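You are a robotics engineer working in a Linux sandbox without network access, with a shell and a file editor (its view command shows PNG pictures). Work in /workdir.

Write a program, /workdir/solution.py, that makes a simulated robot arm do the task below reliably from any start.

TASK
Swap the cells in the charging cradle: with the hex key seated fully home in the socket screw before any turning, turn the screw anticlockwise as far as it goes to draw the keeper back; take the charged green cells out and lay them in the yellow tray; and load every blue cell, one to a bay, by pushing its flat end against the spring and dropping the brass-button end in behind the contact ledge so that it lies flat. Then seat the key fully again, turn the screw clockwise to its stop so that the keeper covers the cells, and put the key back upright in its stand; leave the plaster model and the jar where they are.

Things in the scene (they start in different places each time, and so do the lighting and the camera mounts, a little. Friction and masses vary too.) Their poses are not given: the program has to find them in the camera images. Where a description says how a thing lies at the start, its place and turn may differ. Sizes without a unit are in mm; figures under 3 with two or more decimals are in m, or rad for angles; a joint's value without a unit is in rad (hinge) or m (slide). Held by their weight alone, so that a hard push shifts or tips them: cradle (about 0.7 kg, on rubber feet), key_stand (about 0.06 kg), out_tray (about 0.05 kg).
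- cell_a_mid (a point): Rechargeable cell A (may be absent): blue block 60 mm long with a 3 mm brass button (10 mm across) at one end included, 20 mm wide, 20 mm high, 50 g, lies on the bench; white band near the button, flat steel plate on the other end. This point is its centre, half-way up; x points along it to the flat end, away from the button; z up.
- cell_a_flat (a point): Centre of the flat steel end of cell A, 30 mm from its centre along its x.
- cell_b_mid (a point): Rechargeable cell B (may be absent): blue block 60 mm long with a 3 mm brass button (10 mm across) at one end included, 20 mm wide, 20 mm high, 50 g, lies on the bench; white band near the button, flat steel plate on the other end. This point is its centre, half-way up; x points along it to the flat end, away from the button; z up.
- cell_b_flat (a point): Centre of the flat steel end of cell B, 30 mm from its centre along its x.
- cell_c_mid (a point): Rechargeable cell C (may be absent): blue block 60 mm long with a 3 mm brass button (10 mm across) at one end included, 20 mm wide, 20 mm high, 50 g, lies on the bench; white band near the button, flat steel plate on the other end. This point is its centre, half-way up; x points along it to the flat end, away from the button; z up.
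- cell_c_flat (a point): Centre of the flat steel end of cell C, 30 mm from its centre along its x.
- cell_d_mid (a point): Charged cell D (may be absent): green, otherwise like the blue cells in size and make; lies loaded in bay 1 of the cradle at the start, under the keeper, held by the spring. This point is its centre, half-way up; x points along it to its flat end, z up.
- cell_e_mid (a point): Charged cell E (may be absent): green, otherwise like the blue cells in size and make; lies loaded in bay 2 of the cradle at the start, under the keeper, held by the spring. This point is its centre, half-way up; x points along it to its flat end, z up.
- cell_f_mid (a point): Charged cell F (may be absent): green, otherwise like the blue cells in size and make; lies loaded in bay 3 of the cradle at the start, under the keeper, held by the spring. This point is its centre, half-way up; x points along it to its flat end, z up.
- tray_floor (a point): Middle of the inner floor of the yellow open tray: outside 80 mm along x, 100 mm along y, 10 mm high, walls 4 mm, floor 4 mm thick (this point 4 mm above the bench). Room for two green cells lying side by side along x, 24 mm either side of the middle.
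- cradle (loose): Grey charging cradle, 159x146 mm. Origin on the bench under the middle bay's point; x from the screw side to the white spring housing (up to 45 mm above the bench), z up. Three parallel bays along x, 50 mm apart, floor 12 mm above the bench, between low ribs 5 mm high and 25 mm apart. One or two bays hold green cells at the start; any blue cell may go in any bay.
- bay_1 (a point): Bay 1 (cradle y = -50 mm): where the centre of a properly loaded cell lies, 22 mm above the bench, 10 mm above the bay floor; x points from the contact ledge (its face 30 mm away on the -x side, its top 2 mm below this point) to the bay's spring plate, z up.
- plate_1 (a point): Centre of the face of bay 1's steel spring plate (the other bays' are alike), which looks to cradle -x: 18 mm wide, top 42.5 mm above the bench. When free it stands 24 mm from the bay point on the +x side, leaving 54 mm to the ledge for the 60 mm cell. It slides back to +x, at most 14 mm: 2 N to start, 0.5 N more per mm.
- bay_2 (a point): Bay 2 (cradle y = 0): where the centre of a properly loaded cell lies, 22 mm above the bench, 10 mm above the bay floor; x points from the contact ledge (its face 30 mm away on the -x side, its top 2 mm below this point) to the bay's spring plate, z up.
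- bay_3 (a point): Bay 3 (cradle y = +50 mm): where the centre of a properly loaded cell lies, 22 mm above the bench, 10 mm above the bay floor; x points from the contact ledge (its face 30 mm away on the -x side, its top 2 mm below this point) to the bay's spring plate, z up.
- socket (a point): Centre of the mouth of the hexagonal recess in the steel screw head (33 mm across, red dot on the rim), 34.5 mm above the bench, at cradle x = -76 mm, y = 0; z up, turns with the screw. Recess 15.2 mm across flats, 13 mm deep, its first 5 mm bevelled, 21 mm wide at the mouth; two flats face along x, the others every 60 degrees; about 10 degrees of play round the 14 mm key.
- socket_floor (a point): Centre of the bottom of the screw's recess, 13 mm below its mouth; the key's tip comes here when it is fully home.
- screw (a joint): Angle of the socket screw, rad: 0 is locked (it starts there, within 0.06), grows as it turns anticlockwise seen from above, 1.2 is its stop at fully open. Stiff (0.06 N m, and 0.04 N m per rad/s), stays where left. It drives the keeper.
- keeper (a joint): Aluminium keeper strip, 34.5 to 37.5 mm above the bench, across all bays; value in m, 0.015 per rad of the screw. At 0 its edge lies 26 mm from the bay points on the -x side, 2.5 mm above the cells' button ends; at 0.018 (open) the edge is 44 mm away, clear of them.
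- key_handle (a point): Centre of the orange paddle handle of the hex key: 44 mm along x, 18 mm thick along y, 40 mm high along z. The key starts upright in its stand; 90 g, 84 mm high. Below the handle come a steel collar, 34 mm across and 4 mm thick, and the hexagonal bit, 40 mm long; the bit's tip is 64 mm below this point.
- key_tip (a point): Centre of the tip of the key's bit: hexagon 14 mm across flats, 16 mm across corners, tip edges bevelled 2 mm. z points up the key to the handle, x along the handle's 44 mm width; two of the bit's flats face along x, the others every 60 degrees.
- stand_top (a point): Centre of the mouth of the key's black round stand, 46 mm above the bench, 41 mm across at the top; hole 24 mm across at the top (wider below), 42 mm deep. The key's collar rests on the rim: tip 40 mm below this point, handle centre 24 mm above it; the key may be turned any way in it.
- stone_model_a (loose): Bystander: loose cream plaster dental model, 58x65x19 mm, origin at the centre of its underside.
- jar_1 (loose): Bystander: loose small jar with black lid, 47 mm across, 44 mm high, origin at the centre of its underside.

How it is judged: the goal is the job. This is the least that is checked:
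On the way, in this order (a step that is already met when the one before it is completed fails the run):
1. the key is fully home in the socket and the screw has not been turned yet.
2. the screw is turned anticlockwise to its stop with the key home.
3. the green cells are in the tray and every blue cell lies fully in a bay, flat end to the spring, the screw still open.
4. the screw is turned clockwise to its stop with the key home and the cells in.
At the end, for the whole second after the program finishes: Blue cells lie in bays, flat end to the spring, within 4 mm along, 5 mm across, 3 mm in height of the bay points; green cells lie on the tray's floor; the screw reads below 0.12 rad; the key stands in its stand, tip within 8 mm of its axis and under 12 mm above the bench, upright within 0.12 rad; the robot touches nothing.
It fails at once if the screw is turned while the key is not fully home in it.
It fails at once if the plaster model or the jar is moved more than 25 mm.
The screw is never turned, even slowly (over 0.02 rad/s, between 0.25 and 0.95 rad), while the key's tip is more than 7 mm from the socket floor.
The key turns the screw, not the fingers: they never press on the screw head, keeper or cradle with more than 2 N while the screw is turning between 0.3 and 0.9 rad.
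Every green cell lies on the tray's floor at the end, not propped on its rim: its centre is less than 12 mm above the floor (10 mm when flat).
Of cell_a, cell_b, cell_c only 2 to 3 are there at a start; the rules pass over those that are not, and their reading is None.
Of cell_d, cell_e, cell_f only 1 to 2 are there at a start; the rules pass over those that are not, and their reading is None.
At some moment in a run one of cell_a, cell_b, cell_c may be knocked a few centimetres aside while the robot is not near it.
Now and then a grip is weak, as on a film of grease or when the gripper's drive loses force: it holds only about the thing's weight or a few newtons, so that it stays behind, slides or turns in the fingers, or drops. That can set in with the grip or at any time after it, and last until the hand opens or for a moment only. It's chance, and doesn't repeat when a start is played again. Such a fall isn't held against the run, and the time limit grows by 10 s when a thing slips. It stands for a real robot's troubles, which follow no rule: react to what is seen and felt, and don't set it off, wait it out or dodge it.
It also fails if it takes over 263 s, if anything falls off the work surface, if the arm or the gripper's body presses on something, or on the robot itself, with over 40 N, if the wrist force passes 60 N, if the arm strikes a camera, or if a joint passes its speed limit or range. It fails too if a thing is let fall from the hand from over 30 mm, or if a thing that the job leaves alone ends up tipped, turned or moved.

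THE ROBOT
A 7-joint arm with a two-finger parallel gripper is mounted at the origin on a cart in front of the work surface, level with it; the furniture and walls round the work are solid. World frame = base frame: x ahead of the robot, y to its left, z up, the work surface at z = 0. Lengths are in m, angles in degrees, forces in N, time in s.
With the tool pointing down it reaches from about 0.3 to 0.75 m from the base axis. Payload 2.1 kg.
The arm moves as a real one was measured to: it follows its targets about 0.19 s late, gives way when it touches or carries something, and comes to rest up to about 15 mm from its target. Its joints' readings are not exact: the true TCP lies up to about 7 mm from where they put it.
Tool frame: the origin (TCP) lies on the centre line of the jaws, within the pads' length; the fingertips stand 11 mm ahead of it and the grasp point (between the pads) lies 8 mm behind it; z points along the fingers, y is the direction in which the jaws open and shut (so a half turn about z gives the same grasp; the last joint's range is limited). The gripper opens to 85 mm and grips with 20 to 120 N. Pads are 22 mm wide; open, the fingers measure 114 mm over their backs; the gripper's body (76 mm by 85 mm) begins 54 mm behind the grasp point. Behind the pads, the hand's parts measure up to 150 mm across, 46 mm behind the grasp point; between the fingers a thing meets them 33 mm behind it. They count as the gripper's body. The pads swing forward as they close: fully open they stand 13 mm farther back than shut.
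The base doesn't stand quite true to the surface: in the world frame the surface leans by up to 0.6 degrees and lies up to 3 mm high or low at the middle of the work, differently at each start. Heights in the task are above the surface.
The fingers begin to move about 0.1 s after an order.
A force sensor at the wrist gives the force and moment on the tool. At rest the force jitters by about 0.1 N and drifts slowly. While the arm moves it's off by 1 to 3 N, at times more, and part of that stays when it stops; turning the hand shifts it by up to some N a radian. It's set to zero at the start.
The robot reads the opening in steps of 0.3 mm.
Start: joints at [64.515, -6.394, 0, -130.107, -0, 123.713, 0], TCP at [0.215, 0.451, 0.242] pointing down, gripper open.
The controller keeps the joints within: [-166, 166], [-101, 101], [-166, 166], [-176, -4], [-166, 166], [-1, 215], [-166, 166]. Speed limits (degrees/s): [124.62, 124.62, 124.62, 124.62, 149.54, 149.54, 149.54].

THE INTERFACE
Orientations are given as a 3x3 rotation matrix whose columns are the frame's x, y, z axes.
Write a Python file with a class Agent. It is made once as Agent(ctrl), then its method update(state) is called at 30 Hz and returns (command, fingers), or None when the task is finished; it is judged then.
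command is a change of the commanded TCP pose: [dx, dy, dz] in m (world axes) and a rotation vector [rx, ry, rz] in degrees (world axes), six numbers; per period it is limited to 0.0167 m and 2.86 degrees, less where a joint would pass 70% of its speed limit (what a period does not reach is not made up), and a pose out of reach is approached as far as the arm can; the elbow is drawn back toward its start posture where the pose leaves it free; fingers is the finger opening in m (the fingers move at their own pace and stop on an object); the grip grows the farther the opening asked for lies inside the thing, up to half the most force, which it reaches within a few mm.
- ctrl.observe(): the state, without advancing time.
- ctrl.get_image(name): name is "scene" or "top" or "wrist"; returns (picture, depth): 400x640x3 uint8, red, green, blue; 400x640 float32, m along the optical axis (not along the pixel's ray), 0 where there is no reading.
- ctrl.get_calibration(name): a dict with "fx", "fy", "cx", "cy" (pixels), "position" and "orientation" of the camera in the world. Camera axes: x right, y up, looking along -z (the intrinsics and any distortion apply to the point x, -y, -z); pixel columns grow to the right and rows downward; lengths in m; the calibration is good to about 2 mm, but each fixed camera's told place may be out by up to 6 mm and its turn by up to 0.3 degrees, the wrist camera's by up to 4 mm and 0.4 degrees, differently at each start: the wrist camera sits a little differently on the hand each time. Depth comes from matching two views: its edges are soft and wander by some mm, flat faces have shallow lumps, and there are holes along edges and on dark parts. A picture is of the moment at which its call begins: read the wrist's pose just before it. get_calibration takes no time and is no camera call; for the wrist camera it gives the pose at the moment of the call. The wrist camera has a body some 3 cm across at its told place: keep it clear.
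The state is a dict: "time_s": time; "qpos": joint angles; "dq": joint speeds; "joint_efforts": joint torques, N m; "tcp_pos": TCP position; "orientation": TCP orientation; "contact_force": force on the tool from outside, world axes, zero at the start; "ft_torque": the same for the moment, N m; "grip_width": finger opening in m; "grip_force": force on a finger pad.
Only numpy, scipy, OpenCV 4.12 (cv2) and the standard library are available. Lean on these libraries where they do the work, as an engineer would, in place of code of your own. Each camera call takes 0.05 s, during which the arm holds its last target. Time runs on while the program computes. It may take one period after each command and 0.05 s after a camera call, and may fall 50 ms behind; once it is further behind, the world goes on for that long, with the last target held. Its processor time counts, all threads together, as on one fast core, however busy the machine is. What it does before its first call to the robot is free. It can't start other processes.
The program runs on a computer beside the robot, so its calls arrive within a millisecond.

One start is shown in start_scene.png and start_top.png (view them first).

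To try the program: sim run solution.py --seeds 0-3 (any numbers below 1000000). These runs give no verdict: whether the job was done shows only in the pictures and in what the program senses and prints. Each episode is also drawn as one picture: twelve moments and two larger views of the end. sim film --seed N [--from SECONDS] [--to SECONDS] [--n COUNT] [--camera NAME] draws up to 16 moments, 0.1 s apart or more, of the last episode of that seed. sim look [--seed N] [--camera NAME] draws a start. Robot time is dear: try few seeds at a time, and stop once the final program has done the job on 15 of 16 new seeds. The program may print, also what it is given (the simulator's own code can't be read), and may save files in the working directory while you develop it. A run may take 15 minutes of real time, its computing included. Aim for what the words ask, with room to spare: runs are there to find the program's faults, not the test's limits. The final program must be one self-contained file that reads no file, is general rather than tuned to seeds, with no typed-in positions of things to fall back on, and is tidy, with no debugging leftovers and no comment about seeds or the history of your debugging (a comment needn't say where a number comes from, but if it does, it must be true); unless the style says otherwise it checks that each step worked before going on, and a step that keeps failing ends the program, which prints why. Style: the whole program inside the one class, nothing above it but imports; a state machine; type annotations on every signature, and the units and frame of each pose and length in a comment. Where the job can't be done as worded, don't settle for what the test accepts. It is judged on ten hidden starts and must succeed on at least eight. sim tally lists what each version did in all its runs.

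View /workdir/start_scene.png

View /workdir/start_top.png

```bash
cd /workdir; ls -la; sim --help; sim run --help; sim look --help; sim film --help; nproc; python3 -V
```

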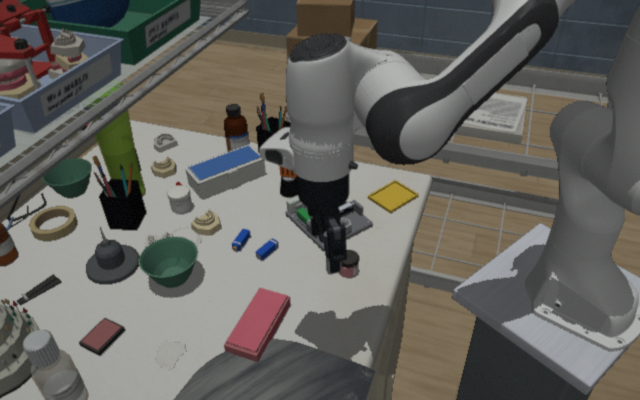

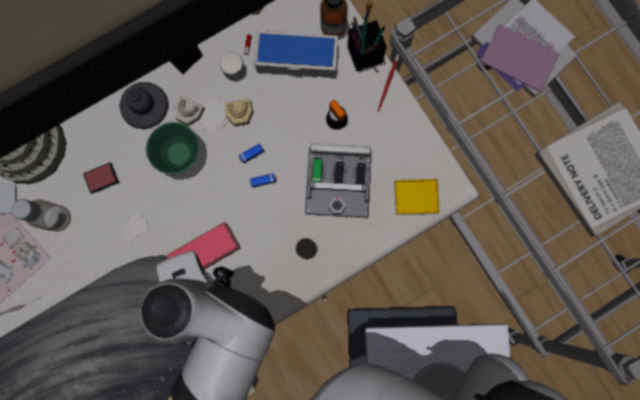

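```text
total 752
drwxr-xr-x  3 agent agent   4096 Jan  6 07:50 .
drwxr-xr-x 23 root  root    4096 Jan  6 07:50 ..
drwxr-xr-x  2 agent agent   4096 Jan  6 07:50 pics
-rw-r--r--  1 agent agent 364428 Jan  1  1970 start_scene.png
-rw-r--r--  1 agent agent 392288 Jan  1  1970 start_top.png
usage: sim [-h] {run,look,film,tally} ...

positional arguments:
  {run,look,film,tally}

options:
  -h, --help            show this help message and exit
usage: sim run [-h] [--seeds SEEDS] [--film] program

positional arguments:
  program

options:
  -h, --help     show this help message and exit
  --seeds SEEDS
  --film
usage: sim look [-h] [--seed SEED] [--camera CAMERA]

options:
  -h, --help       show this help message and exit
  --seed SEED
  --camera CAMERA
usage: sim film [-h] [--seed SEED] [--from START] [--to STOP] [--n N]
                [--camera CAMERA]

options:
  -h, --help       show this help message and exit
  --seed SEED
  --from START
  --to STOP
  --n N
  --camera CAMERA
4
Python 3.13.15
```

```bash
cd /workdir; for s in 1 2 3; do sim look --seed $s --camera top; done; sim look --seed 1 --camera wrist; sim look --seed 1; ls pics; sim tally; python3 -c "import matplotlib; print('mpl')"; pip list 2>/dev/null
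```

```text
picture: /workdir/pics/look_1.png
picture: /workdir/pics/look_2.png
picture: /workdir/pics/look_3.png
picture: /workdir/pics/look_4.png
picture: /workdir/pics/look_5.png
look_1.png
look_2.png
look_3.png
look_4.png
look_5.png
no runs yet
Traceback (most recent call last):
  File "<string>", line 1, in <module>
    import matplotlib; print('mpl')
    ^^^^^^^^^^^^^^^^^
ModuleNotFoundError: No module named 'matplotlib'
```

View /workdir/pics/look_1.png

View /workdir/pics/look_2.png

View /workdir/pics/look_3.png

View /workdir/pics/look_4.png

View /workdir/pics/look_5.png

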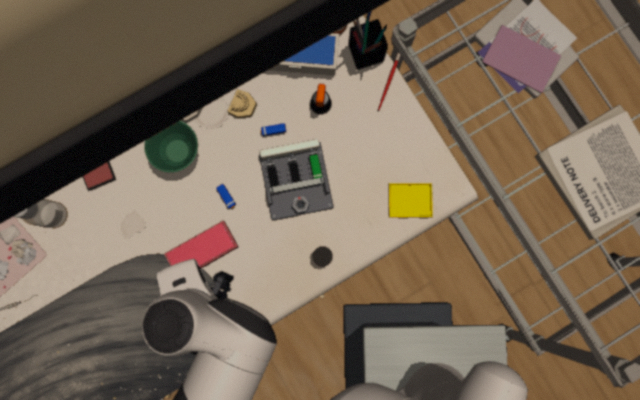

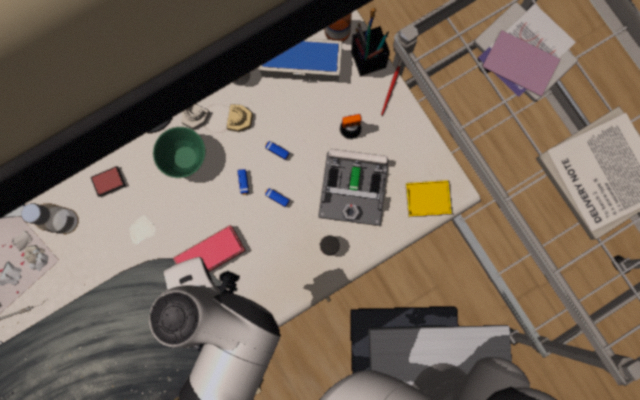

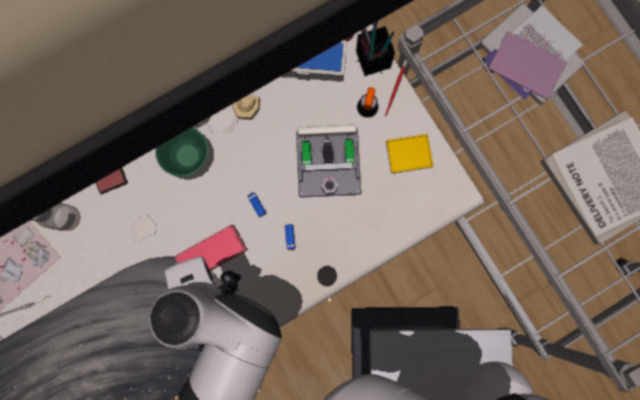

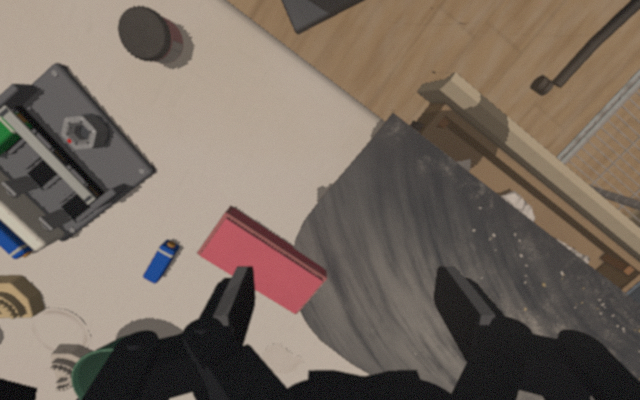

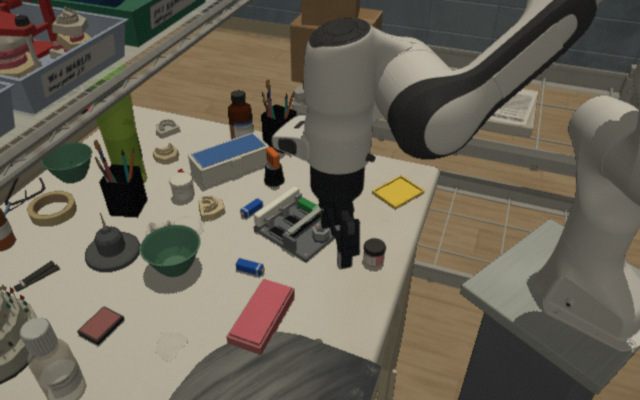

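```bash
mkdir -p /workdir/dev /workdir/data; cd /workdir; cat > dev/probe0.py <<'E'
import numpy as np, pickle, time
class Agent:
    def __init__(s, ctrl):
        s.c=ctrl
    def update(s, st):
        np.set_printoptions(precision=4,suppress=True)
        print(st)
        d={'st':st}
        for n in ('top','scene','wrist'):
            cal=s.c.get_calibration(n); print(n,cal)
            d[n]=(cal,)+tuple(s.c.get_image(n))
        pickle.dump(d,open('/workdir/data/p0_%d.pkl'%int(time.time()*1000),'wb'))
        return None
E
sim run dev/probe0.py --seeds 0-1; ls data pics
```

```text
seed 0: ran (1.45 s)
  peaks (forces smoothed over 0.04 s; joint_speed as a share of its limit): {'wrist_N': 0.04, 'joint_speed': 0.0}
  printed:
    {'time_s': 0.0, 'qpos': array([  64.5149,   -6.4321,   -0.0285, -130.082 ,   -0.    ,  123.7182,
              0.0003]), 'dq': array([-0.2093, -0.1157, -0.1665, -0.0484,  0.0753,  0.3006,  0.0346]), 'joint_efforts': array([ -0.0117, -26.0618,  -0.1126,  22.2625,   0.5776,   2.3952,
             0.0238]), 'tcp_pos': array([0.2155, 0.4515, 0.2429]), 'orientation': array([[ 0.4307,  0.9025,  0.0005],
           [ 0.9025, -0.4307,  0.0011],
           [ 0.0012, -0.0001, -1.    ]]), 'contact_force': array([0., 0., 0.]), 'ft_torque': array([-0.0022, -0.0014, -0.0033]), 'grip_force': 0.0, 'grip_width': 0.085374}
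    top {'fx': 598.9983159585886, 'fy': 598.9983159585886, 'cx': 324.60856072870047, 'cy': 194.4164490617088, 'position': array([0.2711, 0.2599, 1.3734]), 'orientation': array([[ 0.0026,  0.9882, -0.1531],
           [-1.    ,  0.0021, -0.0038],
           [-0.0034,  0.1531,  0.9882]])}
    scene {'fx': 545.4094828302663, 'fy': 545.4094828302663, 'cx': 316.2380011280405, 'cy': 199.10872506430917, 'position': array([-0.2538,  0.8315,  0.827 ]), 'orientation': array([[-0.6691,  0.4607, -0.5831],
           [-0.7427, -0.4416,  0.5034],
           [-0.0256,  0.7699,  0.6377]])}
    wrist {'fx': 314.27875830237735, 'fy': 314.27875830237735, 'cx': 317.9496368396381, 'cy': 200.9215324951375, 'position': array([0.1929, 0.3706, 0.3744]), 'orientation': array([[-0.9027, -0.4072, -0.1388],
           [ 0.4302, -0.8545, -0.2912],
           [ 0.    , -0.3226,  0.9465]])}
seed 1: ran (1.45 s)
  peaks (forces smoothed over 0.04 s; joint_speed as a share of its limit): {'wrist_N': 0.05, 'joint_speed': 0.0}
  printed:
    {'time_s': 0.0, 'qpos': array([  64.5151,   -6.4315,   -0.0281, -130.082 ,    0.0001,  123.7186,
             -0.0001]), 'dq': array([-0.1771,  0.0303,  0.2249,  0.1923,  0.1153,  0.1434,  0.1027]), 'joint_efforts': array([ -0.1466, -25.831 ,  -0.2573,  22.3452,   0.5836,   2.4159,
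             0.0246]), 'tcp_pos': array([0.2155, 0.4515, 0.2428]), 'orientation': array([[ 0.4307,  0.9025,  0.0005],
           [ 0.9025, -0.4307,  0.0011],
           [ 0.0012, -0.0001, -1.    ]]), 'contact_force': array([0., 0., 0.]), 'ft_torque': array([ 0.0033, -0.0075,  0.0022]), 'grip_force': 0.0, 'grip_width': 0.085374}
    top {'fx': 598.9983159585886, 'fy': 598.9983159585886, 'cx': 324.60856072870047, 'cy': 194.4164490617088, 'position': array([0.282 , 0.2576, 1.3676]), 'orientation': array([[-0.0191,  0.9925, -0.1207],
           [-0.9998, -0.0184,  0.0072],
           [ 0.0049,  0.1208,  0.9927]])}
    scene {'fx': 545.4094828302663, 'fy': 545.4094828302663, 'cx': 316.2380011280405, 'cy': 199.10872506430917, 'position': array([-0.2309,  0.8549,  0.829 ]), 'orientation': array([[-0.6356,  0.4926, -0.5944],
           [-0.772 , -0.4047,  0.4901],
           [ 0.0009,  0.7704,  0.6375]])}
    wrist {'fx': 314.27875830237735, 'fy': 314.27875830237735, 'cx': 317.9496368396381, 'cy': 200.9215324951375, 'position': array([0.1929, 0.3706, 0.3744]), 'orientation': array([[-0.9027, -0.4072, -0.1388],
           [ 0.4302, -0.8545, -0.2912],
           [ 0.    , -0.3226,  0.9465]])}
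2 run
data:
p0_1799222051364.pkl
p0_1799222053102.pkl

pics:
look_1.png
look_2.png
look_3.png
look_4.png
look_5.png
```

```bash
cd /workdir; cat > dev/util.py <<'E'
import numpy as np, cv2, pickle, glob
np.set_printoptions(precision=4,suppress=True,linewidth=160)
def cloud(cal,dep):
    v,u=np.mgrid[:400,:640]
    p=np.stack([(u-cal['cx'])/cal['fx']*dep,-(v-cal['cy'])/cal['fy']*dep,-dep],-1)
    return p@cal['orientation'].T+cal['position']
def proj(cal,P):
    p=(np.asarray(P)-cal['position'])@cal['orientation']
    return np.stack([cal['cx']+cal['fx']*p[...,0]/-p[...,2],cal['cy']-cal['fy']*p[...,1]/-p[...,2]],-1)
def hm(cal,dep,lo=-0.01,hi=0.06):
    z=cloud(cal,dep)[...,2]
    im=cv2.applyColorMap(np.clip((z-lo)/(hi-lo)*255,0,255).astype(np.uint8),cv2.COLORMAP_TURBO)
    im[dep==0]=0
    return im
E
cat > dev/a0.py <<'E'
from util import *
d=pickle.load(open(sorted(glob.glob('/workdir/data/p0*'))[0],'rb'))
rows=[]
for n in ('top','wrist','scene'):
    cal,im,dep=d[n]
    rows.append(np.hstack([im[...,::-1],hm(cal,dep)]))
cv2.imwrite('/workdir/pics/a.png',np.vstack(rows))
cal,im,dep=d['top']
P=cloud(cal,dep)
for nm,(u,v) in dict(cradle=(338,180),key=(337,110),tray=(417,197),c1=(251,153),jar=(306,248),bowl=(172,148),pens=(366,45),box=(297,50),red=(205,245),tb=(380,250),tb2=(200,200)).items(): print(nm,P[v,u])
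E
python3 dev/a0.py
```

View /workdir/pics/a.png

```text
cradle [ 0.4831  0.2158 -0.0132]
key [ 0.6497  0.2146 -0.0111]
tray [ 0.4393  0.034  -0.0081]
c1 [ 0.5517  0.4186 -0.0183]
jar [ 0.3265  0.2926 -0.0064]
bowl [0.5625 0.5986 0.0034]
pens [0.7975 0.144  0.0159]
box [0.3905 0.268  1.0778]
red [0.3365 0.5173 0.0239]
tb [ 0.3189  0.1229 -0.013 ]
tb2 [ 0.441   0.5345 -0.0029]
```

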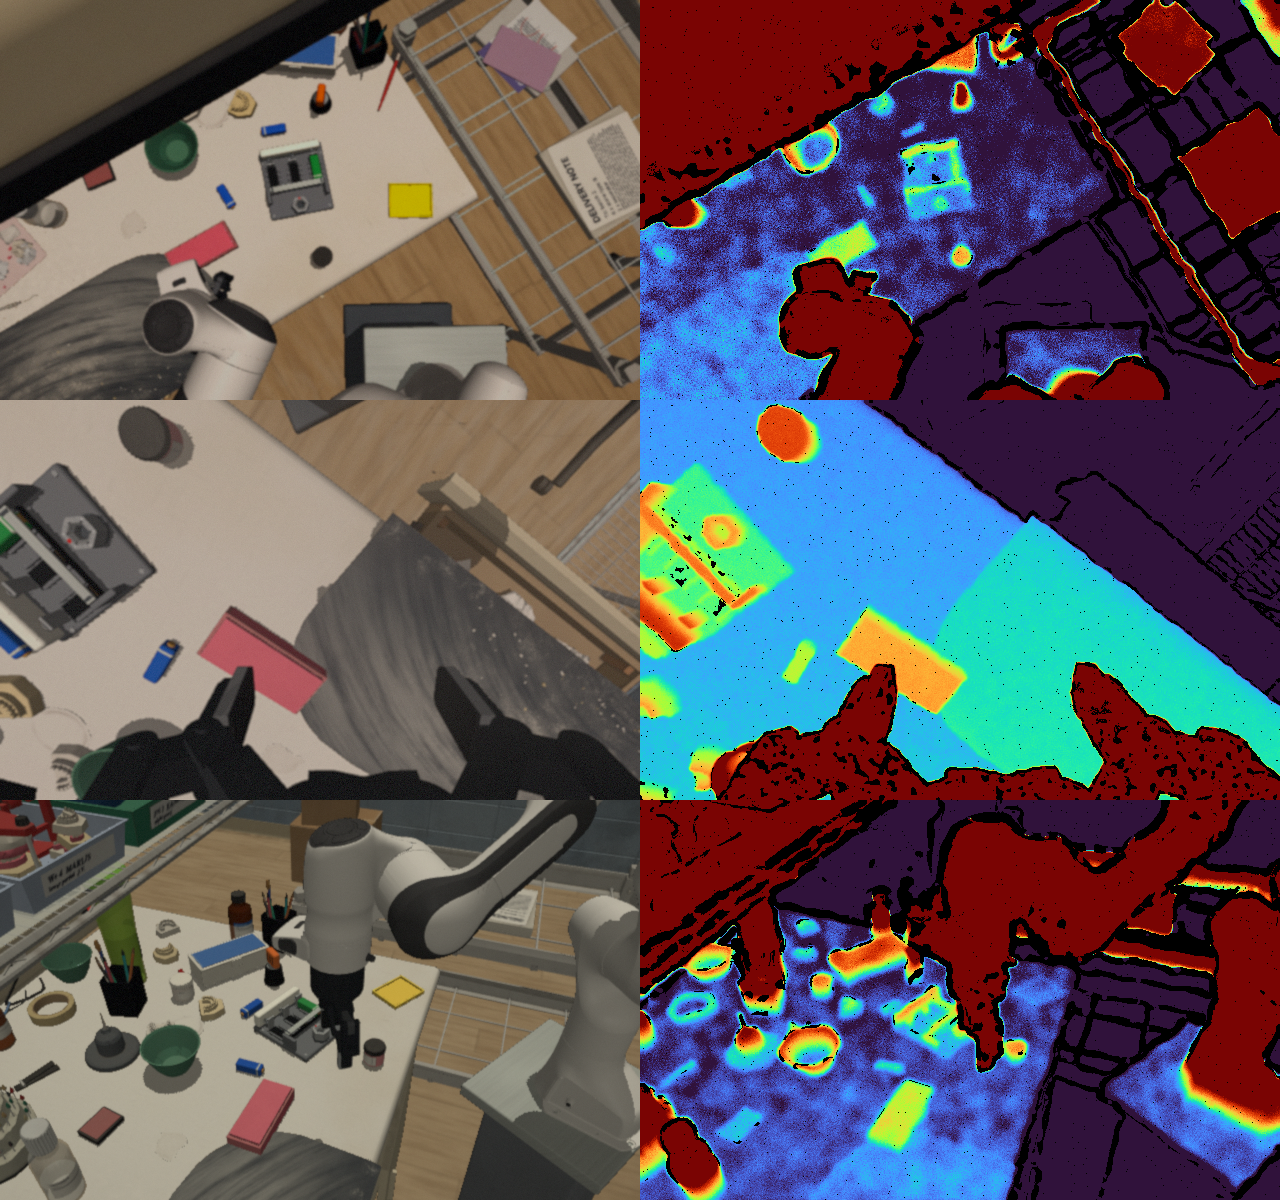

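```bash
cd /workdir; rm data/*; cat > dev/probe0.py <<'E'
import numpy as np, pickle, time
class Agent:
    def __init__(s, ctrl):
        s.c=ctrl
    def update(s, st):
        d={'st':st}
        for n in ('top','scene','wrist'):
            cal=s.c.get_calibration(n)
            d[n]=(cal,)+tuple(s.c.get_image(n))
        f='/workdir/data/tmp_%d.pkl'%int(time.time()*1e6)
        pickle.dump(d,open(f,'wb')); print('FILE',f)
        return None
E
sim run dev/probe0.py --seeds 0-19 > out.txt; awk '/^seed/{s=$2; sub(":","",s)} /FILE/{print "mv",$2,"data/p0_" s ".pkl"}' out.txt | sh
cat > dev/a0.py <<'E'
from util import *
t=[]
for s in range(20):
    d=pickle.load(open(f'/workdir/data/p0_{s}.pkl','rb'))
    cal,im,dep=d['top']
    X,Y=np.meshgrid(np.linspace(.85,.2,325),np.linspace(.7,-.1,400),indexing='ij')
    uv=proj(cal,np.stack([X,Y,X*0+.01],-1)).astype(np.float32)
    o=cv2.remap(im[...,::-1],uv[...,0],uv[...,1],cv2.INTER_CUBIC)
    cv2.putText(o,str(s),(5,20),0,.6,(0,255,255),2)
    t.append(o)
cv2.imwrite('/workdir/pics/a.png',np.vstack([np.hstack(t[i:i+4]) for i in range(0,20,4)]))
E
python3 dev/a0.py
```

View /workdir/pics/a.png

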